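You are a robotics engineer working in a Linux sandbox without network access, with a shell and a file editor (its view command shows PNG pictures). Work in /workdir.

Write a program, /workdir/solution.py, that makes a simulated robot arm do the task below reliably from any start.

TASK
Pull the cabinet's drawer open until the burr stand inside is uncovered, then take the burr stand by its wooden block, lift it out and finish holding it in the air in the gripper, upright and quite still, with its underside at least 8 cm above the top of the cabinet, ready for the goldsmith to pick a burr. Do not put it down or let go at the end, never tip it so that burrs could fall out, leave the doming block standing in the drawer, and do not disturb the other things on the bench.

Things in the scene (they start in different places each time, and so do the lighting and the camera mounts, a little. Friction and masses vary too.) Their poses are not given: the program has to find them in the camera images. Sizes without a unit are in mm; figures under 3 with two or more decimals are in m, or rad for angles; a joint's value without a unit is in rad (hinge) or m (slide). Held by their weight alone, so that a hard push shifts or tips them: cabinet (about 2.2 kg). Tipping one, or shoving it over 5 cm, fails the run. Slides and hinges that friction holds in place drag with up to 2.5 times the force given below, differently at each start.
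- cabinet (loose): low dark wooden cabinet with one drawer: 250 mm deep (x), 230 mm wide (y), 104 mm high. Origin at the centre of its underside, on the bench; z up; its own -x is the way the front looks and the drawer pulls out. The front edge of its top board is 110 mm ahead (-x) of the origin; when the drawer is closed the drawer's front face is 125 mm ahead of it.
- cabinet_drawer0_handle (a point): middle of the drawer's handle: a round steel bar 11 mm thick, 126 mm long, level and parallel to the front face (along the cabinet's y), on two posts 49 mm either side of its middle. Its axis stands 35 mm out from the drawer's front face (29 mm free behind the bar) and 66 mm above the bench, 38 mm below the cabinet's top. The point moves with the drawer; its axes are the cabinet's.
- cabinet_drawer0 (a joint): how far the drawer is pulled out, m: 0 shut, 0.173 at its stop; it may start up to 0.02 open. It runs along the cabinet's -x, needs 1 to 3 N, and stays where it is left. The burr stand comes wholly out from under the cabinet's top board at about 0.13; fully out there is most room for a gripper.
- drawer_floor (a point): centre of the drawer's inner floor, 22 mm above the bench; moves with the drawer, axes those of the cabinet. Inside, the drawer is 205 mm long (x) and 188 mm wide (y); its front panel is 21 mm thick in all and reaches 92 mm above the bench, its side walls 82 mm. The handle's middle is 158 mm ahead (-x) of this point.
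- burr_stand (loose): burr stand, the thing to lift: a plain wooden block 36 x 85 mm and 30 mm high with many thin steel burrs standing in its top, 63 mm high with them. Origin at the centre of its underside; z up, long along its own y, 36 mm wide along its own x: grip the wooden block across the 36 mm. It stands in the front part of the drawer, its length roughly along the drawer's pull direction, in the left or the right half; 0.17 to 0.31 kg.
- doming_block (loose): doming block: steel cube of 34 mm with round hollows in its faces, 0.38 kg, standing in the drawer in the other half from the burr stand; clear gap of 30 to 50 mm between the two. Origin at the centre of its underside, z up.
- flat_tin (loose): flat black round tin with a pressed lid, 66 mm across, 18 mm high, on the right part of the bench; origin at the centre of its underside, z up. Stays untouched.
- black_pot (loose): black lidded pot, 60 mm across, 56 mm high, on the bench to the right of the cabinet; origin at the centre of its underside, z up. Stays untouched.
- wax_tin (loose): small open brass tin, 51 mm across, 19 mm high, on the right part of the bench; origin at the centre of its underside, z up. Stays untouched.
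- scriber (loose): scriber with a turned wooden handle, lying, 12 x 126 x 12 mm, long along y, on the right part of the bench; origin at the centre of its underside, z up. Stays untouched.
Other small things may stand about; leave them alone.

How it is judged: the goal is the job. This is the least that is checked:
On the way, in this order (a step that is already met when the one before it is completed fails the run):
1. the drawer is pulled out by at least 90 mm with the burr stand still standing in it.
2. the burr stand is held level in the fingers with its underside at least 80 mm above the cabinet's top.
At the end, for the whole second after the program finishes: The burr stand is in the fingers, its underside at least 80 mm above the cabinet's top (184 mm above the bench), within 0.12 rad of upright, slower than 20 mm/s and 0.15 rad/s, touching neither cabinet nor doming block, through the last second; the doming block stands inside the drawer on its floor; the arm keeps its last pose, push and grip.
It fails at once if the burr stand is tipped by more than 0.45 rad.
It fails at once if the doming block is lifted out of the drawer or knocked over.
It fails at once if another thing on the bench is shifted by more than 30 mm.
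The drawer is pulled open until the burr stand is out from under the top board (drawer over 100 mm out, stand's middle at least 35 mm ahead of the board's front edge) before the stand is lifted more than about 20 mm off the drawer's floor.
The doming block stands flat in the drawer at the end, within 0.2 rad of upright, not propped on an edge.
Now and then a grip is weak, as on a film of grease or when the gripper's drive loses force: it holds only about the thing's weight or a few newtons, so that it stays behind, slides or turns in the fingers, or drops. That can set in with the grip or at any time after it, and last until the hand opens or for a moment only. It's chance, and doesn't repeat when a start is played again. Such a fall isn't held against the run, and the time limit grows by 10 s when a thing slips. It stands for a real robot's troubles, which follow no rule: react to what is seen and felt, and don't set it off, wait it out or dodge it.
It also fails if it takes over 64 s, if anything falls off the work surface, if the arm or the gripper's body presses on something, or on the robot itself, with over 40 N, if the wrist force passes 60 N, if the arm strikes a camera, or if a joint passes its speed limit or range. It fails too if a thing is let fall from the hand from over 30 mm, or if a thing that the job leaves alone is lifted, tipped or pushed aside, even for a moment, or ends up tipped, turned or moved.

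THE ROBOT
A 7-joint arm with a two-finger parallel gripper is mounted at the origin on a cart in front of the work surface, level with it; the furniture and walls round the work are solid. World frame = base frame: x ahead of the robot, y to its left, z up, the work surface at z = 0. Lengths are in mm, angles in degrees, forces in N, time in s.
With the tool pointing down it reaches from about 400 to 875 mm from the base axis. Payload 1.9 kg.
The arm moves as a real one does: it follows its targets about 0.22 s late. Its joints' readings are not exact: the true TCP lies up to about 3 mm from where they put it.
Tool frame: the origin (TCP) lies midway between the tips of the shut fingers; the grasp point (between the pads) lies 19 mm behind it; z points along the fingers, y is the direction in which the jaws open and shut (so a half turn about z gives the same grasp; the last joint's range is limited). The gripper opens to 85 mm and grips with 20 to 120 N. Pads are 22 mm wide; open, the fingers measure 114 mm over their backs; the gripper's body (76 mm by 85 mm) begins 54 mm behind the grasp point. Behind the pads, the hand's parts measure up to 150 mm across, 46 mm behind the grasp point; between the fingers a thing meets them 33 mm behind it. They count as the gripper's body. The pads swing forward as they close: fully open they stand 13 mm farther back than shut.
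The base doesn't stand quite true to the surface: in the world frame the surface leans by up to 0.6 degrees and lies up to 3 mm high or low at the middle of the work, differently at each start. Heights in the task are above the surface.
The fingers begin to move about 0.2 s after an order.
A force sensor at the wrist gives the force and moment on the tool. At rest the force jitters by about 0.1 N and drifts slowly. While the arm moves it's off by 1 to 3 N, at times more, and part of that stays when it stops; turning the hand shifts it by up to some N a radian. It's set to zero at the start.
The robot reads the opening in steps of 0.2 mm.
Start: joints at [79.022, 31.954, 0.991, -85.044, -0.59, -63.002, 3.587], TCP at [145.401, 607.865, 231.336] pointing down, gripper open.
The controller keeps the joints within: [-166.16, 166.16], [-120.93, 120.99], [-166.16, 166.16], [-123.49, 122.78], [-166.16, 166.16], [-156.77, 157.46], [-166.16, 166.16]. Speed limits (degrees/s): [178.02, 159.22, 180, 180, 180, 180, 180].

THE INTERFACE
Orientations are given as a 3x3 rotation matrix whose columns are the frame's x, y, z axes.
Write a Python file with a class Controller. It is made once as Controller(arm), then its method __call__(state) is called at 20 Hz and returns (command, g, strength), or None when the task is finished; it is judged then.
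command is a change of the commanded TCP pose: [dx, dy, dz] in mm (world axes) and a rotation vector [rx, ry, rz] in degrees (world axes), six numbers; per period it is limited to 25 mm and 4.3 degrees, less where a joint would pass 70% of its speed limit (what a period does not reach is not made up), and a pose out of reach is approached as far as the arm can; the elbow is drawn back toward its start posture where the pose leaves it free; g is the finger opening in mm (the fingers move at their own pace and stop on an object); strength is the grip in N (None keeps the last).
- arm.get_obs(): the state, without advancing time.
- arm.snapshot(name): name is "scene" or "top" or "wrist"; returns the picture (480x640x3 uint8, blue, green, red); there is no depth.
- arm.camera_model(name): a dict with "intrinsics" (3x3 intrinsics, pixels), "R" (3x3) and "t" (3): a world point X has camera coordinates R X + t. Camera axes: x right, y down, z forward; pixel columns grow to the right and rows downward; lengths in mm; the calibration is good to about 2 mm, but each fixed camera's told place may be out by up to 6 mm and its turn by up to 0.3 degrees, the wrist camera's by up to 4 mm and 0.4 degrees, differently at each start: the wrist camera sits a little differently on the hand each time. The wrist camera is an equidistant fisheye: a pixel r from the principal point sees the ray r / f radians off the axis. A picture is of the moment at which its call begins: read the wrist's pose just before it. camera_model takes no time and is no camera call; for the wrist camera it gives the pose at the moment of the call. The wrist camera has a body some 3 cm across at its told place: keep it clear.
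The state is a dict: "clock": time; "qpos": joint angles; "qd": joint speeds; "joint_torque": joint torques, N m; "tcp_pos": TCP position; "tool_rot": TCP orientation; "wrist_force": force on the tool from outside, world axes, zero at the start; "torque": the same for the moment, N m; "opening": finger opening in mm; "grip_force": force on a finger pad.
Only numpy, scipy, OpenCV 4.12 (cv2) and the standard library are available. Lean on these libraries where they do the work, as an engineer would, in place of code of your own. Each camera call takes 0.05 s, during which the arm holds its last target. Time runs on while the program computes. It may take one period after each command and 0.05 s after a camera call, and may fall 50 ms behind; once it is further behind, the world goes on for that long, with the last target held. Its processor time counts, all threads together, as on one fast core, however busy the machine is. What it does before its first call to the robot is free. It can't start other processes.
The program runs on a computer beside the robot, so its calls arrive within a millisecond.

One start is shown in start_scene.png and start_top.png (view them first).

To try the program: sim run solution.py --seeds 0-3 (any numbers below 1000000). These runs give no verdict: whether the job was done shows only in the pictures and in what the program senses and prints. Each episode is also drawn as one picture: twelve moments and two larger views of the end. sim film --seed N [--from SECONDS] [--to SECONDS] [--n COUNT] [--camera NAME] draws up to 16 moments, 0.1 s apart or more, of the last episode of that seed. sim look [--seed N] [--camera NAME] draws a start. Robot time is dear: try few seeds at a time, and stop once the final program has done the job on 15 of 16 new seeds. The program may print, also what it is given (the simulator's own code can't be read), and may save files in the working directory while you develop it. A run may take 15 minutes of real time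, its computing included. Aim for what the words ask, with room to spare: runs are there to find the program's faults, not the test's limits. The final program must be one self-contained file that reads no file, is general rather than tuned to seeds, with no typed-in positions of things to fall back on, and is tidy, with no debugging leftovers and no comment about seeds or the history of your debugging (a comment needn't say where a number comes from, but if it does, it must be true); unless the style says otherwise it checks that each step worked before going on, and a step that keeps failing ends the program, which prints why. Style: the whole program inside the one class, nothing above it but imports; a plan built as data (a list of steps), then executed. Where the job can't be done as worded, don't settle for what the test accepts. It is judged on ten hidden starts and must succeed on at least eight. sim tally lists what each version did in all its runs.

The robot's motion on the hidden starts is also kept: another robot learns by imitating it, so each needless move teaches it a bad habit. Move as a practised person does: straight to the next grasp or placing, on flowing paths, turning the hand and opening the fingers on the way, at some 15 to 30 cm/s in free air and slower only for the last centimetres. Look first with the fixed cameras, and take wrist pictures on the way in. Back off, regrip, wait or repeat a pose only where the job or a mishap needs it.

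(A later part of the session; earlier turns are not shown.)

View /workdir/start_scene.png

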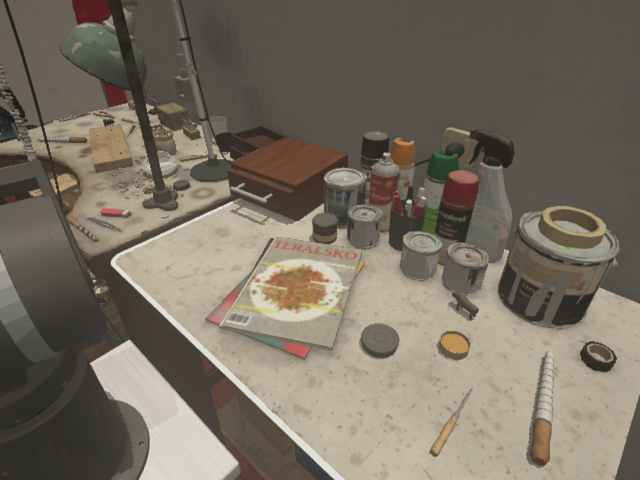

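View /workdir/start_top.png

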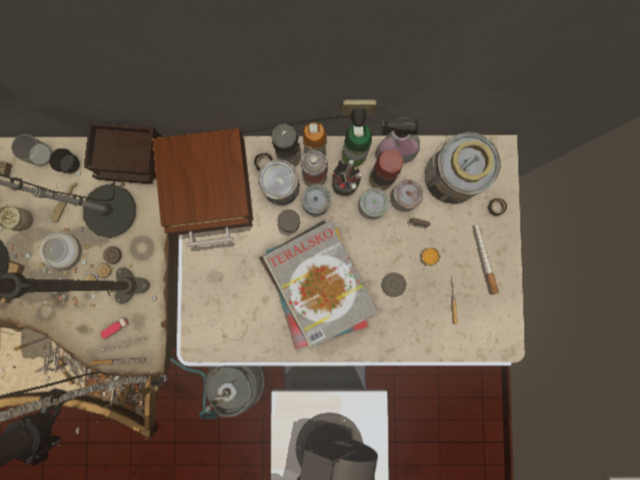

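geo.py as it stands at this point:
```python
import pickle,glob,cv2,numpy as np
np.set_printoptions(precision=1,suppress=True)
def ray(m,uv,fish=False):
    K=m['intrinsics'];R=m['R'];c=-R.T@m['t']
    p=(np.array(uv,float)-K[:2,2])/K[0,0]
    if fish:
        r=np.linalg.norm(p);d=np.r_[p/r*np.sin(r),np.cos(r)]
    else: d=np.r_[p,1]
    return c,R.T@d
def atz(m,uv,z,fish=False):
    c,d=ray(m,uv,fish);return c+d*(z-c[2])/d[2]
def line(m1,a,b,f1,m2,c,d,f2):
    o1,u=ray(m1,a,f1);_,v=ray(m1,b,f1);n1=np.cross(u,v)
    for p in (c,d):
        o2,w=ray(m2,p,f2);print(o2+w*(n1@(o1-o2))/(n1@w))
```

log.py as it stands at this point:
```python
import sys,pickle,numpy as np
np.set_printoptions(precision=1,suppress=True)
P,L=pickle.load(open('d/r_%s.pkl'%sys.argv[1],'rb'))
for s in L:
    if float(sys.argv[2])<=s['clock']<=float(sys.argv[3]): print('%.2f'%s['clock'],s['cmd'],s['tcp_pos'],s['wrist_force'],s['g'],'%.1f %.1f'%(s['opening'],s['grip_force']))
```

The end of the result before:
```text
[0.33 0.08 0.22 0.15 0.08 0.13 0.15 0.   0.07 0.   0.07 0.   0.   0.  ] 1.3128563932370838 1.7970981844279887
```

```bash
cd /workdir; cat > solution.py <<'E'
import cv2
import numpy as np
from scipy.spatial.transform import Rotation


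class Controller:
    """Opens the cabinet's drawer, lifts the burr stand out and holds it in the air.

    Lengths are in mm, angles in degrees. A thing's pose is [x, y, z, heading].
    The hand's angles are [heading of tool x, lean about tool x], fingers down.
    """

    PERIOD = 0.05
    LAG_PERIODS = 8          # the arm follows about the mean of this many past targets
    ACCEL = 900.0
    TURN_RATE = 70.0
    TURN_ACCEL = 240.0
    TRIES = 4

    # Heights above the bench.
    TOP_Z = 104.0
    BAR_Z = 66.0
    FLOOR_Z = 22.0
    HOVER_Z = 130.0          # finger tips pass well over the front panel and the burrs
    HOLD_Z = 210.0           # the stand's underside at the end

    # Distances behind the handle's axis.
    BOARD_X = 50.0           # the top board's edge, drawer shut
    INSIDE_X = 56.0          # the front panel's inner face
    INSIDE_HALF_WIDTH = 94.0
    PULL_TO = 166.0          # just short of the drawer's stop
    STAND = (36.0, 85.0, 30.0)

    # The hand.
    BAR_OPENING = 28.0
    HOOK_OPENING = 14.0      # loose round the bar, so that the arm cannot bear down on it
    STAND_OPENING = 50.0
    BAR_DEPTH = 13.0         # TCP below the bar's axis
    GRASP_HEIGHT = 12.0      # TCP above the stand's underside
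    KNUCKLE = 34.0           # room wanted outside a pad at the height of the drawer's rim
    GRIP = 60.0
    BUMP = 12.0              # a force of this many N means contact

    def __init__(self, arm):
        cv2.setNumThreads(1)
        self.arm = arm
        self.state = arm.get_obs()
        self.pos = np.array(self.state["tcp_pos"], float)
        self.rot = np.array(self.state["tool_rot"], float)
        self.angles = np.array([np.degrees(np.arctan2(self.rot[1, 0], self.rot[0, 0])), 0.0])
        self.vel, self.spin, self.trim = np.zeros(3), np.zeros(2), np.zeros(3)
        self.trail = [self.pos] * self.LAG_PERIODS
        self.opening = self.BAR_OPENING
        self.mounts = []         # measured offsets of the wrist camera, tool frame
        self.bar = None          # pose of the handle, axes those of the cabinet
        self.pulled = 0.0        # how far the drawer is out
        self.stand = None        # pose of the stand, its y along its length
        self.grasp = None        # TCP position and hand angles of the grip on the stand

        # Each step: name, action, what to do if it fails, the step to go on from then.
        plan = [
            ("find cabinet", self.find_cabinet, self.settle, "find cabinet"),
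            ("hook handle", self.hook_handle, self.leave_handle, "hook handle"),
            ("pull drawer", self.pull_drawer, self.leave_handle, "hook handle"),
            ("straddle stand", self.straddle_stand, self.leave_stand, "straddle stand"),
            ("grip stand", self.grip_stand, self.leave_stand, "straddle stand"),
            ("lift stand", self.lift_stand, self.put_back, "straddle stand"),
        ]
        self.commands = self.execute(plan)

    def __call__(self, state):
        self.state = state
        command = next(self.commands, None)
        return None if command is None else (command, self.opening, self.GRIP)

    def execute(self, plan):
        """Runs the steps in turn. An action returns None, or the reason why it failed."""
        names = [step[0] for step in plan]
        failures = dict.fromkeys(names, 0)
        index = 0
        while index < len(plan):
            name, action, recovery, resume = plan[index]
            fault = yield from action()
            if fault is None:
                index += 1
                continue
            failures[name] += 1
            print(f"{self.state['clock']:.1f} s, {name}: {fault}")
            if failures[name] == self.TRIES:
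                print(f"Giving up: '{name}' failed {self.TRIES} times.")
                return
            yield from recovery()
            index = names.index(resume)
        print("Done: the burr stand is held upright above the cabinet.")

    # ---------------------------------------------------------------- steps

    def find_cabinet(self):
        cabinet = self.see_cabinet(self.picture("top"))
        if cabinet is None:
            return "no cabinet in the top picture"
        self.bar = np.r_[self.at(cabinet, -170, 0, self.BAR_Z), cabinet[3]]
        yield from ()

    def hook_handle(self):
        """Brings the fingers down on either side of the bar, aiming by the wrist camera."""
        far = np.linalg.norm(self.bar[:2] - self.pos[:2]) > 300
        # Tools hang beside the parked hand: it is drawn in toward the base as it sets off.
        drawn_in = self.pos * [0.75, 0.75, 1], self.angles, 260, 75
        fits, gaps = [], []

        def route():
            angles = [self.bar[3] + 90, 0]
            legs = [drawn_in, (self.at(self.bar, -25, 0, 115), angles, 280, 55)] if far else []
            legs.append((self.at(self.bar, 0, 0, self.HOVER_Z - self.BAR_Z), angles, 200, 15))
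            if gaps:
                legs += [(self.at(self.bar, 0, 0, 20), angles, 160, 8),
                         (self.at(self.bar, 0, 0, -self.BAR_DEPTH), angles, 90, 0)]
            return legs

        def look():
            offset = self.state["tcp_pos"] - self.bar[:3]
            distance = np.linalg.norm(offset[:2])
            if distance > 210 or offset[2] < 50:
                return
            view = self.picture("wrist")
            if distance > 90:
                self.calibrate(view)
            fit = self.see_bar(view, self.bar, wide=not fits) if distance < 170 else None
            if fit is not None:
                fits.append(fit)
                self.bar = np.r_[fit[:2], np.median(fits, 0)[2:]]
                gaps.extend(self.see_drawer_gap(view))

        self.opening = self.BAR_OPENING
        if (yield from self.travel(route, look, self.BUMP, trim=True)):
            return "the hand touched something on the way to the handle"
        if not gaps:
            return "the handle was not seen"
        self.pulled = np.median(gaps[-3:])
        self.opening = self.HOOK_OPENING
        yield from self.arrive(4)

    def pull_drawer(self):
        start = self.bar.copy()
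        goal = self.at(start, self.pulled - self.PULL_TO, 0, -self.BAR_DEPTH)
        yield from self.travel(lambda: [(goal, self.angles, 160, 0)], force=22)
        yield from self.arrive(14)
        self.opening = self.BAR_OPENING
        overview = self.picture("top")
        yield self.order()

        self.bar[:2] = self.state["tcp_pos"][:2]
        fit = self.see_bar(self.picture("wrist"), self.bar, wide=False)
        if fit is None:
            self.bar = start
            return "the handle did not come along"
        self.bar[:2] = self.pos[:2]
        self.pulled += np.linalg.norm(self.bar[:2] - start[:2])
        if self.pulled < 145:
            return f"the drawer is only {self.pulled:.0f} mm out"
        yield self.order()
        self.stand = self.search_drawer(overview)

    def straddle_stand(self):
        """Goes over the front panel and down astride the block, aiming by the wrist camera."""
        rise = np.r_[self.pos[:2], self.height(self.HOVER_Z)], self.angles, 220, 35
        from_handle = self.pos[2] < self.height(self.TOP_Z)
        fits = []

        def route():
            self.grasp = point, angles = self.choose_grasp()
            legs = [rise] if from_handle else []
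            legs.append((np.r_[point[:2], self.height(self.HOVER_Z)], angles, 200, 18))
            if fits:
                legs += [(point + [0, 0, 30], angles, 150, 6), (point, angles, 65, 0)]
            return legs

        def look():
            tcp = self.state["tcp_pos"]
            if tcp[2] > self.height(80):
                self.opening = self.STAND_OPENING
            if tcp[2] < self.height(95) or np.linalg.norm(tcp[:2] - self.stand[:2]) > 90:
                return
            view = self.picture("wrist")
            fit = self.see_stand(view, self.stand, wide=not fits)
            if fit is None and not fits:
                fit = self.see_stand(view, self.search_drawer(view), wide=True)
            if fit is not None:
                fits.append(fit)
                self.stand = fit

        if (yield from self.travel(route, look, self.BUMP, trim=True)):
            return "the hand touched something on the way down"
        if not fits:
            return "no upright stand was seen in the drawer"
        if (yield from self.arrive(7, self.BUMP)):
            return "the hand touched something on the way down"

    def grip_stand(self):
        self.opening = 0.0
        for _ in range(24):
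            before = self.state["opening"]
            yield self.order()
            if self.state["grip_force"] > 5 and abs(self.state["opening"] - before) < 0.3:
                break
        if not self.block_in_hand():
            return f"the fingers closed to {self.state['opening']:.0f} mm, not on the block"

    def lift_stand(self):
        """Lifts straight up and comes to rest, watching that the stand keeps its place in the hand."""
        marks = self.mark_stand(self.picture("wrist"))
        goal = np.r_[self.pos[:2], self.height(self.HOLD_Z + self.GRASP_HEIGHT)]
        clear = self.pos + [0, 0, 30], self.angles, 100, 12
        upright = [self.angles[0], 0]

        def slipped():
            return not self.block_in_hand() or self.stand_shift(marks, self.picture("wrist")) > 6

        if (yield from self.travel(lambda: [clear, (goal, upright, 180, 0)], slipped, 30)):
            return "the stand slipped or caught on something"
        yield from self.settle()
        if slipped():
            return "the stand slipped"

    # ----------------------------------------------------------- recoveries

    def leave_handle(self):
        self.opening = self.BAR_OPENING
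        yield from self.rise_to(self.HOVER_Z + 20)

    def leave_stand(self):
        self.opening = self.STAND_OPENING
        for _ in range(16):
            if self.state["opening"] > self.STAND_OPENING - 6:
                break
            yield self.order()
        yield from self.rise_to(self.HOVER_Z + 20)

    def put_back(self):
        """Lowers whatever is still in the fingers until it stands, then lets go for a fresh grip."""
        for _ in range(4):
            yield self.order()
        if self.state["opening"] > 3:
            point, angles = self.grasp
            sag = 20 if self.block_in_hand() else 52    # it may hang by the burrs
            near = np.r_[point[:2], min(point[2] + sag, self.pos[2])]
            yield from self.travel(lambda: [(near, angles, 150, 2), (point, angles, 18, 0)],
                                   lambda: self.state["opening"] < 3, 7)
            yield from self.arrive(3, 7)
        yield from self.leave_stand()

    # --------------------------------------------------------------- motion

    def order(self, shift=0.0, turn=0.0, trim=0.0):
        """Moves the target pose on by one period and returns the command for that."""
        self.pos = self.pos + shift
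        self.trim = self.trim + trim
        self.angles = self.angles + turn
        self.trail = self.trail[1:] + [self.pos]
        rot = Rotation.from_euler("ZX", self.angles + [0, 180], degrees=True).as_matrix()
        rotvec = Rotation.from_matrix(rot @ self.rot.T).as_rotvec(degrees=True)
        self.rot = rot
        return np.r_[np.zeros(3) + shift + trim, rotvec]

    def travel(self, route, watch=None, force=np.inf, trim=False):
        """Flows through route(), a list of (point, angles, speed, corner radius) that may change.

        watch() is called every few periods. Returns True if it, or a contact, stopped the move.
        With trim, the sideways error that the joints' play leaves is steered out.
        """
        rest = np.array(self.state["wrist_force"])
        leg = tick = 0
        while True:
            if watch and tick % 4 == 0:
                clock = self.arm.get_obs()["clock"]
                if watch():
                    return (yield from self.halt())
                for _ in range(round((self.arm.get_obs()["clock"] - clock) / self.PERIOD)):
                    self.trail = self.trail[1:] + [self.pos]
                self.state = self.arm.get_obs()
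            tick += 1
            if np.linalg.norm(self.state["wrist_force"] - rest) > force:
                return (yield from self.halt())

            legs = route()
            while leg < len(legs) - 1 and np.linalg.norm(legs[leg][0] - self.pos) < legs[leg][3]:
                leg += 1
            point, angles, speed, radius = legs[leg]
            gap, turn = point - self.pos, angles - self.angles
            distance = np.linalg.norm(gap)
            last = leg == len(legs) - 1
            if last and distance < 0.3 and np.abs(turn).max() < 0.2:
                self.vel, self.spin = np.zeros(3), np.zeros(2)
                return False

            if last:
                limit = np.sqrt(self.ACCEL * distance)
            else:
                corner = min(legs[leg + 1][2] ** 2, 1.2 * self.ACCEL * radius)
                limit = np.sqrt(corner + self.ACCEL * (distance - radius))
            speed = min(speed, limit, distance / self.PERIOD)
            change = gap * speed / max(distance, 1e-6) - self.vel
            self.vel += change * min(1, self.ACCEL * self.PERIOD / max(np.linalg.norm(change), 1e-6))
            rate = np.minimum(np.sqrt(self.TURN_ACCEL * np.abs(turn)), np.abs(turn) / (4 * self.PERIOD))
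            most = self.TURN_ACCEL * self.PERIOD
            self.spin += np.clip(np.sign(turn) * np.minimum(rate, self.TURN_RATE) - self.spin, -most, most)

            nudge = np.zeros(3)
            if trim and np.ptp(self.trail, axis=0)[:2].max() < 15:
                error = np.mean(self.trail, 0) - self.state["tcp_pos"]
                nudge[:2] = (np.clip(self.trim + 0.12 * error, -4, 4) - self.trim)[:2]
            yield self.order(self.vel * self.PERIOD, self.spin * self.PERIOD, nudge)

    def halt(self):
        """Takes the target back to where the arm is."""
        self.vel, self.spin = np.zeros(3), np.zeros(2)
        back = self.state["tcp_pos"] - self.pos
        periods = int(np.linalg.norm(back) // 20) + 1
        for _ in range(periods):
            yield self.order(back / periods)
        return True

    def arrive(self, tolerance, force=np.inf):
        """Lets the arm catch up with its target. Returns True if a contact stopped it."""
        rest = np.array(self.state["wrist_force"])
        for _ in range(self.LAG_PERIODS):
            if np.linalg.norm(self.state["tcp_pos"] - self.pos) < tolerance:
                break
            if np.linalg.norm(self.state["wrist_force"] - rest) > force:
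                return (yield from self.halt())
            yield self.order()
        return False

    def settle(self):
        still = 0
        for _ in range(60):
            yield self.order()
            still = still + 1 if np.abs(self.state["qd"]).max() < 1.0 else 0
            if still == 4:
                break

    def rise_to(self, z):
        goal = np.r_[self.pos[:2], self.height(z)]
        yield from self.travel(lambda: [(goal, self.angles, 180, 0)])
        yield from self.arrive(8)

    # ------------------------------------------------------------- geometry

    @staticmethod
    def at(pose, x, y, z):
        """World position of points given in the frame of a pose, or of an array of poses."""
        heading = np.radians(pose[..., 3])
        c, s = np.cos(heading), np.sin(heading)
        return np.stack(np.broadcast_arrays(pose[..., 0] + c * x - s * y,
                                            pose[..., 1] + s * x + c * y, pose[..., 2] + z), -1)

    def local(self, pose, point):
        """A world point in the frame of a pose."""
        return self.at(np.array([0, 0, 0, -pose[3]]), *(point - pose[:3]))

    def height(self, z):
        """World z of a height above the bench, whose level is known from the handle."""
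        return self.bar[2] - self.BAR_Z + z

    def choose_grasp(self):
        """Grips the block's middle, leaning away from a wall too near for the hand's knuckles."""
        heading = self.bar[3] + (self.stand[3] + 90 - self.bar[3] + 45) % 180 - 45
        hand = np.r_[self.stand[:3], heading]
        reach = self.STAND_OPENING / 2 + self.KNUCKLE
        overlap = []
        for side in (1, -1):
            x, y, _ = np.array([self.local(self.bar, self.at(hand, along, side * reach, 0))
                                for along in (-14, 14)]).T
            overlap.append(max(0, self.INSIDE_X - x.min(), np.abs(y).max() - self.INSIDE_HALF_WIDTH))
        lean = np.clip((overlap[0] - overlap[1]) / 1.25, -11, 11)
        point = self.at(hand, 0, 8 * np.tan(np.radians(lean)), self.GRASP_HEIGHT)
        return point, np.array([heading, lean])

    def block_in_hand(self):
        return self.STAND[0] - 3.5 < self.state["opening"] < self.STAND[0] + 4

    @staticmethod
    def pad_tip(opening):
        """Tool z of the pads' tips, which swing back as the fingers open."""
        return -np.interp(opening, [0, 28, 50, 70, 85], [0, 1.2, 3.8, 8, 13])

    # --------------------------------------------------------------- vision

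    def picture(self, name):
        state = self.arm.get_obs()
        view = {key: np.array(value, float) for key, value in self.arm.camera_model(name).items()}
        view.update(image=self.arm.snapshot(name), wrist=name == "wrist", state=state)
        return view

    def project(self, view, points, corrected=True):
        rot, shift = view["R"], view["t"]
        if view["wrist"] and corrected and self.mounts:
            shift = shift + rot @ view["state"]["tool_rot"] @ np.median(self.mounts, 0)
        flat = points.reshape(-1, 3).astype(np.float32)
        x, y, z = rot.astype(np.float32) @ flat.T + shift.astype(np.float32)[:, None]
        if view["wrist"]:
            r = np.sqrt(x * x + y * y) + 1e-6
            scale = np.arctan2(r, z) / r
        else:
            scale = 1 / z
        (fx, _, cx), (_, fy, cy), _ = view["intrinsics"].tolist()
        return np.stack([x * scale * fx + cx, y * scale * fy + cy], -1).reshape(*points.shape[:-1], 2)

    def plan_view(self, view, image, pose, xs, ys):
        """The image laid flat on the level plane of a pose: rows along xs, columns along ys."""
        pixels = self.project(view, self.at(pose, xs[:, None], ys[None, :], 0))
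        return cv2.remap(image, pixels, None, cv2.INTER_LINEAR)

    def hide_hand(self, view, value):
        """Blanks the part of a wrist picture that the hand covers."""
        if not view["wrist"]:
            return value
        state = view["state"]
        half, tip = state["opening"] / 2, self.pad_tip(state["opening"])
        finger = np.array([[12, half - 1, tip + 1], [-12, half - 1, tip + 1], [12, half + 9, tip + 1],
                           [16, half + 16, tip - 20], [-12, half - 1, tip - 40], [0, half - 1, -75]])
        link = np.array([[20, half + 5, tip - 42], [16, half + 34, tip - 46], [16, 80, -98],
                         [16, 80, -125], [0, half, -110]])
        mask = np.zeros(value.shape, np.uint8)
        mask[400:] = 1
        for part in (finger, link, finger * [1, -1, 1], link * [1, -1, 1]):
            pixels = self.project(view, part @ state["tool_rot"].T + state["tcp_pos"])
            cv2.fillConvexPoly(mask, cv2.convexHull(np.rint(pixels).astype(np.int32)), 1)
        return np.where(mask, np.float32("nan"), value)

    @staticmethod
    def log_light(view):
        return np.log(cv2.cvtColor(view["image"], cv2.COLOR_BGR2GRAY).astype(np.float32) + 8)

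    @staticmethod
    def outline(edges, spacing):
        """Sample points and normals along edges given as (start, end, normal)."""
        points, normals = [], []
        for start, end, normal in edges:
            count = max(3, int(np.linalg.norm(np.subtract(end, start)) / spacing))
            points.append(np.linspace(start, end, 2 * count + 1)[1::2])
            normals += [normal] * count
        return np.vstack(points), np.array(normals, float), np.diff(np.vstack(points), axis=0)

    def fit_edges(self, view, value, edges, pose, contrast, stages, spacing, corrected=True):
        """Finds the pose at which `value` rises across a model's edges, along their normals.

        Each stage searches a grid: (reach and step along x, y, z and heading; probe gap in pixels).
        A change of z goes along the line of sight. Returns the pose and a score of at most 1.
        """
        points, normals = self.outline(edges, spacing)[:2]
        camera = -view["R"].T @ view["t"]
        for reach, step, gap in stages:
            axes = [np.arange(-r, r + s / 2, s) for r, s in zip(reach, step)]
            dx, dy, dz, turn = (g.ravel() for g in np.meshgrid(*axes))
            sight = camera - pose[:3]
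            poses = np.c_[self.at(pose, dx, dy, 0) + dz[:, None] * sight / sight[2], pose[3] + turn]
            here, beside = (self.project(view, self.at(pose, *p.T), corrected) for p in (points, points + normals))
            probe = (beside - here) * gap / np.linalg.norm(beside - here, axis=1, keepdims=True)
            world = self.at(poses[:, None].astype(np.float32), *points.T.astype(np.float32))
            pixels = self.project(view, world, corrected)
            high, low = (cv2.remap(value, pixels + k * probe, None, cv2.INTER_LINEAR, borderValue=np.nan)
                         for k in (1, -1))
            rise = np.tanh((high - low) / contrast)
            seen = np.isfinite(rise)
            score = np.where(seen, rise, 0).sum(1) / np.maximum(seen.sum(1), 0.5 * len(points))
            weight = np.maximum(score - score.max() + 0.01, 0)
            pose = weight @ poses / weight.sum()
        return pose, score.max()

    def see_cabinet(self, view):
        """The red-brown patch of the top board's size, at the top board's height."""
        step = 3.0
        xs, ys = np.arange(300, 1000, step), np.arange(-650, 650, step)
        flat = self.plan_view(view, view["image"], np.array([0, 0, self.TOP_Z, 0]), xs, ys)
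        hsv = cv2.cvtColor(cv2.GaussianBlur(flat, (3, 3), 0), cv2.COLOR_BGR2HSV)
        best, least = None, 70
        for saturation in (120, 135, 150, 165):
            wood = cv2.inRange(hsv, (3, saturation, 45), (17, 255, 220))
            wood = cv2.morphologyEx(wood, cv2.MORPH_OPEN, np.ones((15, 15), np.uint8))
            for patch in cv2.findContours(wood, cv2.RETR_EXTERNAL, cv2.CHAIN_APPROX_SIMPLE)[0]:
                (col, row), (width, depth), angle = cv2.minAreaRect(patch)
                if angle > 45:
                    width, depth, angle = depth, width, angle - 90
                misfit = (abs(width * step - 230) + abs(depth * step - 240)
                          + 200 * (1 - cv2.contourArea(patch) / max(width * depth, 1)))
                if misfit < least:
                    centre = np.array([xs[0] + row * step, ys[0] + col * step, 0, -angle])
                    best, least = np.r_[self.at(centre, depth * step / 2 - 125, 0, 0), -angle], misfit
        return best

    def calibrate(self, view):
        """Measures how the wrist camera sits on the hand from the dark pads against the bench."""
        state = view["state"]
        half, tip = state["opening"] / 2, self.pad_tip(state["opening"])
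        edges = []
        for side in (-1, 1):
            y, inward = side * half, (0, -side, 0)
            edges += [((10, y, tip), (-10, y, tip), inward), ((-11, y, tip - 2), (-11, y, tip - 35), inward),
                      ((11, y + side * 0.5, tip), (11, y + side * 6, tip), (1, 0, 0))]
        in_tool = dict(view, R=view["R"] @ state["tool_rot"], t=view["R"] @ state["tcp_pos"] + view["t"])
        stages = [((6, 5, 0, 0), (0.5, 0.5, 1, 1), 1.5), ((0.8, 0.5, 5, 0), (0.2, 0.125, 0.5, 1), 0.7)]
        light = cv2.GaussianBlur(cv2.cvtColor(view["image"], cv2.COLOR_BGR2GRAY).astype(np.float32), (0, 0), 0.7)
        pose, score = self.fit_edges(in_tool, light, edges, np.zeros(4), 120, stages, 2.5, corrected=False)
        if score > 0.15:
            self.mounts.append(pose[:3])

    def see_bar(self, view, guess, wide):
        """The steel handle is bluer than bench and wood, in light and in shadow."""
        colour = cv2.GaussianBlur(view["image"].astype(np.float32), (0, 0), 0.9) + 5
        blue = self.hide_hand(view, np.log(colour[..., 0] / colour[..., 1]))
        edges = [((-5.5, -58, 0), (-5.5, 58, 0), (1, 0, 0)), ((5.5, -44, 0), (5.5, 44, 0), (-1, 0, 0))]
        for y in (-49, 49):
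            edges += [((8, y + 4 * side, 0), (33, y + 4 * side, 0), (0, -side, 0)) for side in (-1, 1)]
        stages = [((24, 21, 0, 1.5), (2, 3, 1, 1.5), 2.5)] if wide else []
        stages += [((4, 4, 4, 1), (1, 1, 4, 1), 1.5), ((0.6, 0.8, 3, 0.6), (0.3, 0.4, 1, 0.3), 1.0)]
        pose, score = self.fit_edges(view, blue, edges, guess, 0.12, stages, 4.5)
        return pose if score > 0.2 else None

    def see_drawer_gap(self, view):
        """How far the drawer is out, as a list of one reading or none: the top board's
        edge is the last step from dark to light behind the handle."""
        xs = np.arange(40, 240 if self.pulled > 25 else 80, 0.5)
        level = np.r_[self.bar[:2], self.height(self.TOP_Z), self.bar[3]]
        light = self.plan_view(view, self.log_light(view), level, xs, np.arange(10, 90, 2.0))
        rise = np.median(light[3:] - light[:-3], axis=1)
        steps = [i for i in range(1, len(rise) - 1) if rise[i] >= max(0.2, rise[i - 1], rise[i + 1])]
        return [xs[i] + 0.75 - self.BOARD_X for i in steps[-1:]]

    def search_drawer(self, view):
        """Rough pose of the stand: the patch of its size that the burrs fill with fine detail."""
        step = 2.0
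        xs = np.arange(self.INSIDE_X + 6, self.BOARD_X + self.pulled - 8, step)
        ys = np.arange(8 - self.INSIDE_HALF_WIDTH, self.INSIDE_HALF_WIDTH - 7, step)
        light = self.log_light(view)
        detail = np.abs(light - cv2.medianBlur(light, 5))
        detail = np.nan_to_num(self.hide_hand(view, cv2.blur(np.minimum(detail, 0.1), (3, 3))))
        level = np.r_[self.bar[:2], self.height(self.FLOOR_Z + 38), self.bar[3]]
        flat = self.plan_view(view, detail, level, xs, ys)
        size = np.array(self.STAND[1::-1]) / step
        best = -np.inf, None
        for turn in np.arange(-90, 90, 6.0):
            kernel = np.zeros((49, 49), np.float32)
            cv2.fillConvexPoly(kernel, np.rint(cv2.boxPoints(((24, 24), size, -turn))).astype(np.int32), 1)
            score = cv2.filter2D(flat, -1, kernel / kernel.sum(), borderType=cv2.BORDER_CONSTANT)
            _, peak, _, (col, row) = cv2.minMaxLoc(score)
            if peak > best[0]:
                best = peak, np.r_[self.at(level, xs[row], ys[col], -38), self.bar[3] + turn]
        return best[1]

    def see_stand(self, view, guess, wide):
        """Fits the block's edges: it is darker than the floor, and its sides darker than its top."""
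        light = self.hide_hand(view, cv2.GaussianBlur(self.log_light(view), (0, 0), 0.7))
        camera = self.local(guess, -view["R"].T @ view["t"])
        half = np.array([self.STAND[0] / 2, self.STAND[1] / 2, 0])
        up = np.array([0, 0, self.STAND[2]])
        edges = []
        for out in np.array([[1, 0, 0], [-1, 0, 0], [0, 1, 0], [0, -1, 0]]):
            middle, along = out * half, (1 - np.abs(out)) * (half - [2, 2, 0])
            if (camera - middle) @ out > 12:
                edges += [(middle - along, middle + along, out), (middle - along + up, middle + along + up, -out)]
            else:
                edges += [(middle - along + up, middle + along + up, out)]
        stages = [((14, 14, 0, 10), (2, 2, 1, 2.5), 2.0)] if wide else []
        stages += [((3, 4, 0, 3), (0.75, 1, 1, 0.75), 1.3)]
        pose, score = self.fit_edges(view, light, edges, guess, 0.25, stages, 3.5)
        return pose if score > 0.35 else None

    def texture(self, view):
        """A picture's fine detail, freed of brightness."""
        light = self.log_light(view)
        return np.clip(128 + 250 * (light - cv2.blur(light, (15, 15))), 0, 255).astype(np.uint8)

    def mark_stand(self, view):
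        """Picks corners among the burrs of the gripped stand."""
        top = self.at(self.stand, np.array([-13, 13, 13, -13]), np.array([-36, -36, 36, 36]), self.STAND[2] + 8)
        region = np.zeros(view["image"].shape[:2], np.float32)
        cv2.fillConvexPoly(region, np.rint(self.project(view, top)).astype(np.int32), 1)
        mask = cv2.erode((self.hide_hand(view, region) > 0).astype(np.uint8), np.ones((7, 7), np.uint8))
        texture = self.texture(view)
        return texture, cv2.goodFeaturesToTrack(texture, 40, 0.02, 7, mask=mask)

    def stand_shift(self, marks, view):
        """Pixels by which the marks have moved up or down the picture: sliding or turning does that."""
        texture, corners = marks
        moved, found, _ = cv2.calcOpticalFlowPyrLK(texture, self.texture(view), corners, None,
                                                   winSize=(21, 21), maxLevel=2)
        return np.median(np.where(found.ravel(), np.abs(moved - corners)[:, 0, 1], np.inf))
E
cat > t5.py <<'E'
from geo import *
import solution,time,sys
np.set_printoptions(precision=2)
c=solution.Controller.__new__(solution.Controller)
fe=c.fit_edges
def spy(*a,**k):
    t=time.time();r=fe(*a,**k);c.last=(round(float(r[1]),2),round(time.time()-t,3));return r
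c.fit_edges=spy
out=[]
for tag in ('448.1','424.5','442.1'):
    P,L=pickle.load(open('d/r_%s.pkl'%tag,'rb'))
    for p in P: p['wrist']=p['name']=='wrist';p['state']=p['st']
    c.mounts=[];c.pulled=0
    cab=c.see_cabinet(P[0]);c.bar=np.r_[c.at(cab,-170,0,66),cab[3]];print(tag,c.bar);fits=[]
    for i in range(1,7):
        p=P[i]
        if i<4: c.calibrate(p);print('  cal',c.mounts[-1],c.last)
        f=c.see_bar(p,c.bar,not fits);fits.append(f);c.bar=np.r_[f[:2],np.median(fits,0)[2:]];print(p['st']['tcp_pos'],f,c.last,c.see_drawer_gap(p))
    c.bar[:2]=P[11]['st']['tcp_pos'][:2];c.pulled=165
    print('held',c.see_bar(P[11],c.bar,False),c.bar,c.last)
    t=time.time();s=c.search_drawer(P[12]);print('top',s,time.time()-t,c.local(c.bar,s[:3]))
    row=[]
    for i in (16,17,18,19,-3):
        p=P[i];f=c.see_stand(p,s,True);print(i,f,c.last,c.search_drawer(p))
        im=p['image'].copy();im[np.isnan(c.hide_hand(p,np.zeros((480,640),np.float32)))]//=2;im[np.isnan(c.hide_hand(p,np.zeros((480,640),np.float32))),0]+=80
        if f is not None: cv2.polylines(im,[np.rint(c.project(p,c.at(f,np.array([-18,18,18,-18]),np.array([-42.5,-42.5,42.5,42.5]),30))).astype(np.int32)],True,(0,255,0))
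        row.append(im)
    out.append(np.hstack(row[::2]));c.stand=f;print('grasp',c.choose_grasp(),c.local(c.bar,f[:3]))
cv2.imwrite('a.png',np.vstack(out))
E
python3 t5.py
```

View /workdir/a.png

```text
448.1 [523.19 305.35  66.     5.83]
  cal [-2.5   1.33 -2.92] (0.49, 0.006)
[354.8  355.52 207.73] [521.11 309.99  69.74   7.01] (0.45, 0.008) [np.float64(7.25)]
  cal [-2.6  1.3 -2.5] (0.46, 0.005)
[412.37 333.17 202.18] [521.52 309.1   65.54   6.62] (0.38, 0.005) [np.float64(8.75)]
  cal [-2.52  1.34 -3.05] (0.41, 0.005)
[455.25 318.89 196.76] [519.46 309.25  70.96   6.29] (0.36, 0.005) [np.float64(9.25)]
[483.41 311.58 175.08] [520.21 308.87  66.83   6.31] (0.34, 0.005) [np.float64(9.75)]
[502.65 308.93 145.55] [519.9  309.44  71.64   6.48] (0.34, 0.005) [np.float64(9.25)]
[514.57 307.67 123.01] [520.25 309.23  68.59   6.41] (0.34, 0.005) [np.float64(9.75)]
held [370.84 292.65  67.99   6.41] [371.37 289.05  69.17   6.44] (0.27, 0.004)
top [504.94 318.22  25.17  -5.56] 0.025345802307128906 [136.  14. -44.]
16 [495.71 306.96  25.17   7.14] (0.36, 0.01) [504.37 269.85  25.17  24.44]
17 None (0.28, 0.011) [503.05 263.66  25.17  18.44]
18 None (0.29, 0.008) [503.05 263.66  25.17  12.44]
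19 None (0.22, 0.011) [504.14 271.84  25.17  12.44]
-3 None (0.29, 0.011) [506.36 270.07  25.17  12.44]
Traceback (most recent call last):
  File "/workdir/t5.py", line 28, in <module>
    out.append(np.hstack(row[::2]));c.stand=f;print('grasp',c.choose_grasp(),c.local(c.bar,f[:3]))
                                                            ~~~~~~~~~~~~~~^^
  File "/workdir/solution.py", line 368, in choose_grasp
    heading = self.bar[3] + (self.stand[3] + 90 - self.bar[3] + 45) % 180 - 45
                             ~~~~~~~~~~^^^
TypeError: 'NoneType' object is not subscriptable
```

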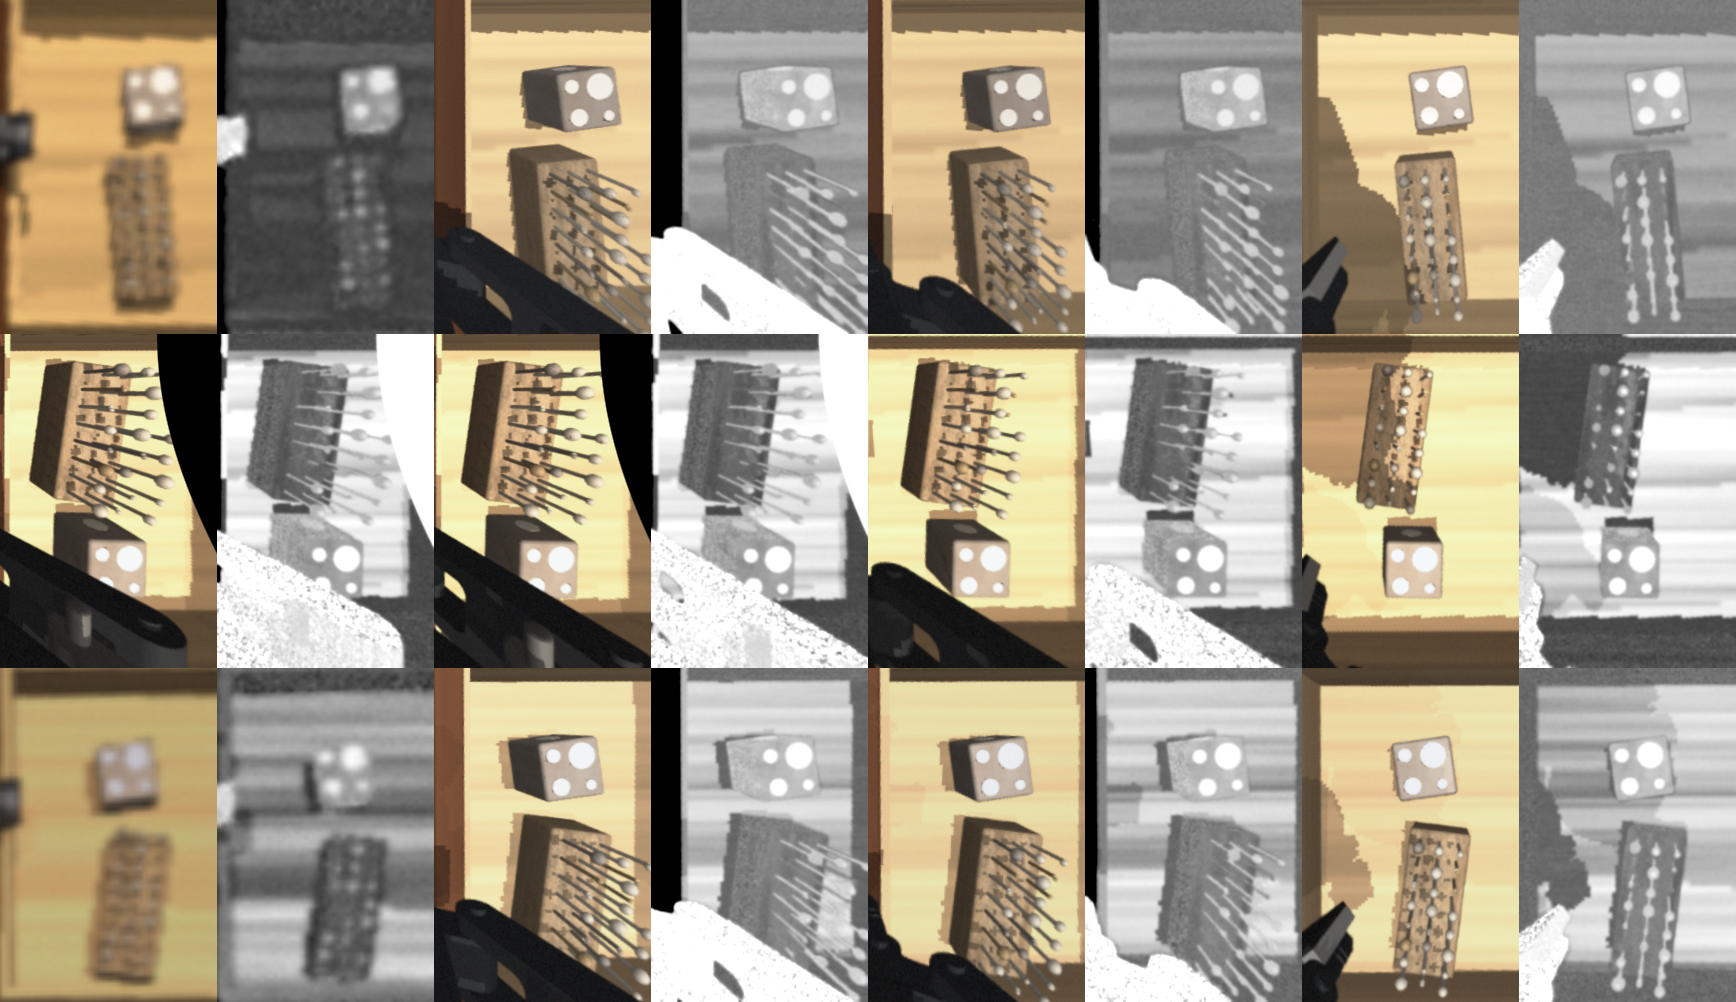

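```bash
cd /workdir; cat > t6.py <<'E'
from geo import *
import solution
c=solution.Controller.__new__(solution.Controller);c.mounts=[]
rows=[]
for tag in ('448.1','424.5','442.1'):
    P,L=pickle.load(open('d/r_%s.pkl'%tag,'rb'))
    for p in P: p['wrist']=p['name']=='wrist';p['state']=p['st']
    fr=np.r_[P[11]['st']['tcp_pos'][:2],60,P[11]['est']['bar'][2]];r=[]
    for i in (12,18):
        v=P[i];l=c.log_light(v);im=v['image'].astype(np.float32)+5
        d=np.abs(l-cv2.medianBlur(l,5));d=cv2.blur(np.minimum(d,.06),(3,3))
        k=lambda a:cv2.cvtColor(np.clip(a,0,255).astype(np.uint8),8)
        pv=lambda a:c.plan_view(v,a,fr,np.arange(50,220,.7),np.arange(-100,100,.7))
        b=pv(np.log(im[...,0]/im[...,2]))
        r+=[pv(v['image']),k(pv(d)*4000),k(100+400*(b-np.median(b)))]
    rows.append(np.hstack(r))
cv2.imwrite('a.png',np.vstack(rows))
E
python3 t6.py
```

View /workdir/a.png

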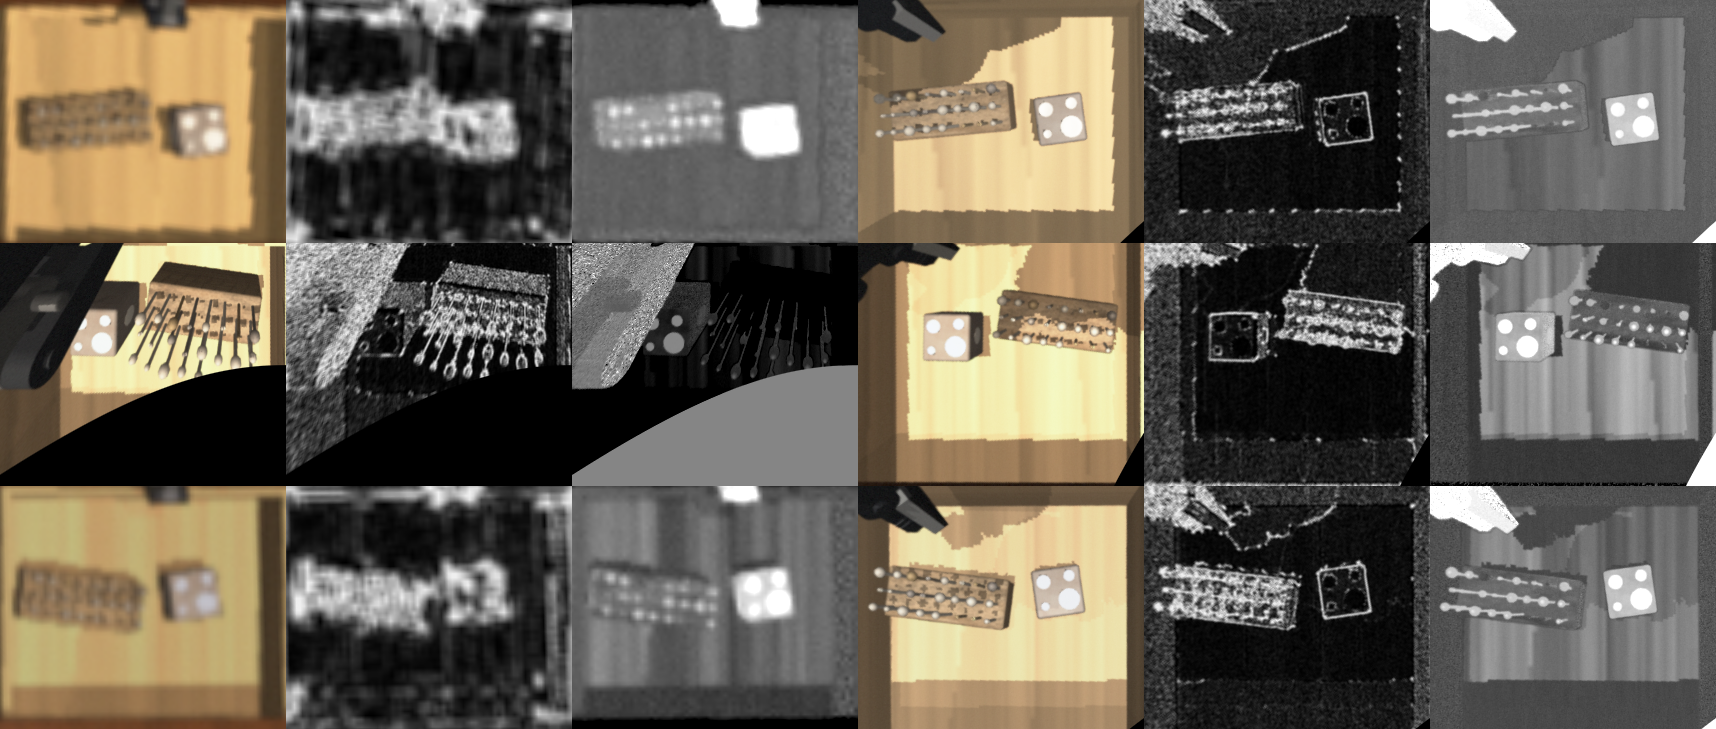

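```bash
cd /workdir; python3 - <<'E'
s=open('solution.py').read()
s=s.replace('''        flat = self.plan_view(view, detail, level, xs, ys)
''','''        flat = self.plan_view(view, detail, level, xs, ys)
        # The doming block shows detail too: it is the bluest patch, and is ruled out.
        colour = self.plan_view(view, view["image"], level, xs, ys).astype(np.float32) + 5
        blue = np.where(colour.max(2) > 70, np.log(colour[..., 0] / colour[..., 2]), np.float32(-1))
        cv2.circle(flat, cv2.minMaxLoc(cv2.blur(blue, (13, 13)))[3], 13, -0.02, -1)
''').replace("np.minimum(detail, 0.1)","np.minimum(detail, 0.06)")
s=s.replace('''        return np.vstack(points), np.array(normals, float), np.diff(np.vstack(points), axis=0)''','''        return np.vstack(points), np.array(normals, float)''').replace("self.outline(edges, spacing)[:2]","self.outline(edges, spacing)")
s=s.replace('''(0.3, 0.4, 1, 0.3), 1.0)]
        pose, score = self.fit_edges(view, blue, edges, guess, 0.12, stages, 4.5)
        return pose if score > 0.2 else None''','''(0.3, 0.2, 0.75, 0.3), 0.6)]
        pose, score = self.fit_edges(view, blue, edges, guess, 0.12, stages, 3.0)
        return pose if score > 0.12 else None''').replace("((0.6, 0.8, 3, 0.6)","((0.6, 1.0, 4.5, 0.6)")
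s=s.replace("weight = np.maximum(score - score.max() + 0.01, 0)","weight = np.maximum(score - score.max() + 0.04 * abs(score.max()), 0) + 1e-12")
open('solution.py','w').write(s)
s=open('t5.py').read()
s=s.replace("s=c.search_drawer(P[12])","s=c.search_drawer([p for p in P if p['name']=='top'][1])").replace("c.bar[:2]=P[11]['st']['tcp_pos'][:2]","k=[i for i,p in enumerate(P) if p['name']=='top'][1]-1;c.bar[:2]=P[k]['st']['tcp_pos'][:2]").replace("P[11]","P[k]")
open('t5.py','w').write(s)
E
python3 t5.py
```

View /workdir/a.png

```text
448.1 [523.19 305.35  66.     5.83]
  cal [-2.47  1.32 -2.83] (0.49, 0.008)
[354.8  355.52 207.73] [521.75 310.42  68.92   7.06] (0.33, 0.03) [np.float64(7.25)]
  cal [-2.58  1.3  -2.5 ] (0.46, 0.004)
[412.37 333.17 202.18] [521.08 309.91  66.55   6.49] (0.26, 0.017) [np.float64(9.25)]
  cal [-2.5   1.33 -3.04] (0.41, 0.004)
[455.25 318.89 196.76] [519.19 309.49  72.19   6.28] (0.24, 0.018) [np.float64(10.25)]
[483.41 311.58 175.08] [520.5  308.69  65.17   6.36] (0.23, 0.018) [np.float64(9.75)]
[502.65 308.93 145.55] [519.96 309.3   70.5    6.44] (0.22, 0.017) [np.float64(9.75)]
[514.57 307.67 123.01] [520.28 309.15  68.63   6.44] (0.22, 0.019) [np.float64(9.75)]
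held [370.82 292.49  66.97   6.33] [371.37 289.05  68.77   6.44] (0.19, 0.02)
top [506.8  266.09  24.77  18.44] 0.024263858795166016 [132. -38. -44.]
16 [502.02 268.67  24.77  11.63] (0.78, 0.011) [503.92 273.81  24.77  24.44]
17 [502.81 268.96  24.77  12.24] (0.79, 0.011) [502.83 265.64  24.77  18.44]
18 [502.95 268.86  24.77  11.62] (0.59, 0.008) [502.83 265.64  24.77  12.44]
19 [502.76 270.02  24.77  11.26] (0.74, 0.01) [504.14 271.82  24.77  12.44]
-3 [503.08 269.14  24.77  11.66] (0.74, 0.01) [506.35 270.06  24.77  12.44]
grasp (array([503.08, 269.14,  36.77]), array([101.66,   0.  ])) [128.65 -34.55 -44.  ]
424.5 [541.93 342.77  66.    -3.81]
  cal [ 2.5   0.96 -0.31] (0.64, 0.004)
[359.34 379.86 207.78] [548.86 349.4   72.85  -4.69] (0.29, 0.024) [np.float64(-3.25)]
  cal [ 2.49  0.96 -0.33] (0.63, 0.004)
[419.69 365.21 202.35] [549.09 349.08  72.23  -4.37] (0.34, 0.02) [np.float64(-1.75)]
  cal [ 2.48  0.95 -0.35] (0.64, 0.004)
[466.47 359.53 197.52] [551.19 347.55  66.96  -4.38] (0.26, 0.024) [np.float64(-2.75)]
[502.15 356.7  186.93] [551.17 348.02  64.65  -4.31] (0.31, 0.02) [np.float64(-0.75)]
[524.83 353.45 158.96] [551.56 347.56  62.96  -3.91] (0.3, 0.021) [np.float64(0.25)]
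[541.1  351.61 132.21] [551.57 347.62  59.52  -4.15] (0.31, 0.02) [np.float64(0.75)]
held [391.12 358.98  63.79  -4.05] [391.29 361.47  65.8   -4.34] (0.25, 0.022)
top [517.2  382.01  21.8  -16.34] 0.02446293830871582 [124.  30. -44.]
16 [513.07 391.05  21.8  -11.56] (0.8, 0.009) [511.67 388.44  21.8  -16.34]
17 [512.87 391.12  21.8  -11.8 ] (0.83, 0.01) [513.82 390.29  21.8  -10.34]
18 [512.37 391.11  21.8  -11.69] (0.77, 0.008) [511.97 392.43  21.8  -10.34]
19 [513.33 390.43  21.8  -11.71] (0.72, 0.006) [513.82 390.29  21.8  -10.34]
-3 [511.99 389.93  21.8  -11.61] (0.88, 0.01) [511.97 392.43  21.8  -10.34]
grasp (array([511.99, 389.93,  33.8 ]), array([78.39,  0.  ])) [118.21  37.51 -44.  ]
442.1 [509.  323.5  66.   -0. ]
  cal [-0.58  1.25 -4.31] (0.63, 0.004)
[356.07 364.09 205.18] [510.35 328.27  73.65   0.84] (0.35, 0.022) [np.float64(5.75)]
  cal [-0.61  1.25 -4.22] (0.62, 0.004)
[412.7  344.05 199.56] [510.47 327.85  72.45   0.74] (0.32, 0.016) [np.float64(7.75)]
  cal [-0.51  1.24 -4.35] (0.58, 0.004)
[452.72 334.68 194.45] [511.33 327.4   70.49   0.65] (0.31, 0.017) [np.float64(8.25)]
[479.18 329.14 173.37] [512.12 327.03  66.03   0.72] (0.29, 0.016) [np.float64(8.25)]
[496.94 327.37 143.79] [511.98 326.76  64.12   0.79] (0.25, 0.017) [np.float64(9.25)]
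[508.26 326.52 121.95] [511.84 327.17  66.04   0.67] (0.25, 0.016) [np.float64(10.25)]
held [362.58 324.93  65.96   0.72] [362.86 323.16  68.26   0.73] (0.23, 0.017)
top [491.41 280.79  24.26 -11.27] 0.023871183395385742 [128. -44. -44.]
16 [491.25 287.09  24.26  -5.05] (0.79, 0.009) [495.26 292.84  24.26  12.73]
17 [491.25 286.52  24.26  -4.86] (0.67, 0.01) [491.36 284.79  24.26   0.73]
18 [490.49 285.98  24.26  -5.9 ] (0.62, 0.007) [489.36 284.76  24.26  -5.27]
19 [491.84 286.77  24.26  -6.45] (0.65, 0.007) [493.31 288.81  24.26  -5.27]
-3 [490.76 287.38  24.26  -7.05] (0.67, 0.01) [493.33 286.82  24.26  -5.27]
grasp (array([490.76, 287.38,  36.26]), array([82.95,  0.  ])) [127.43 -37.4  -44.  ]
```

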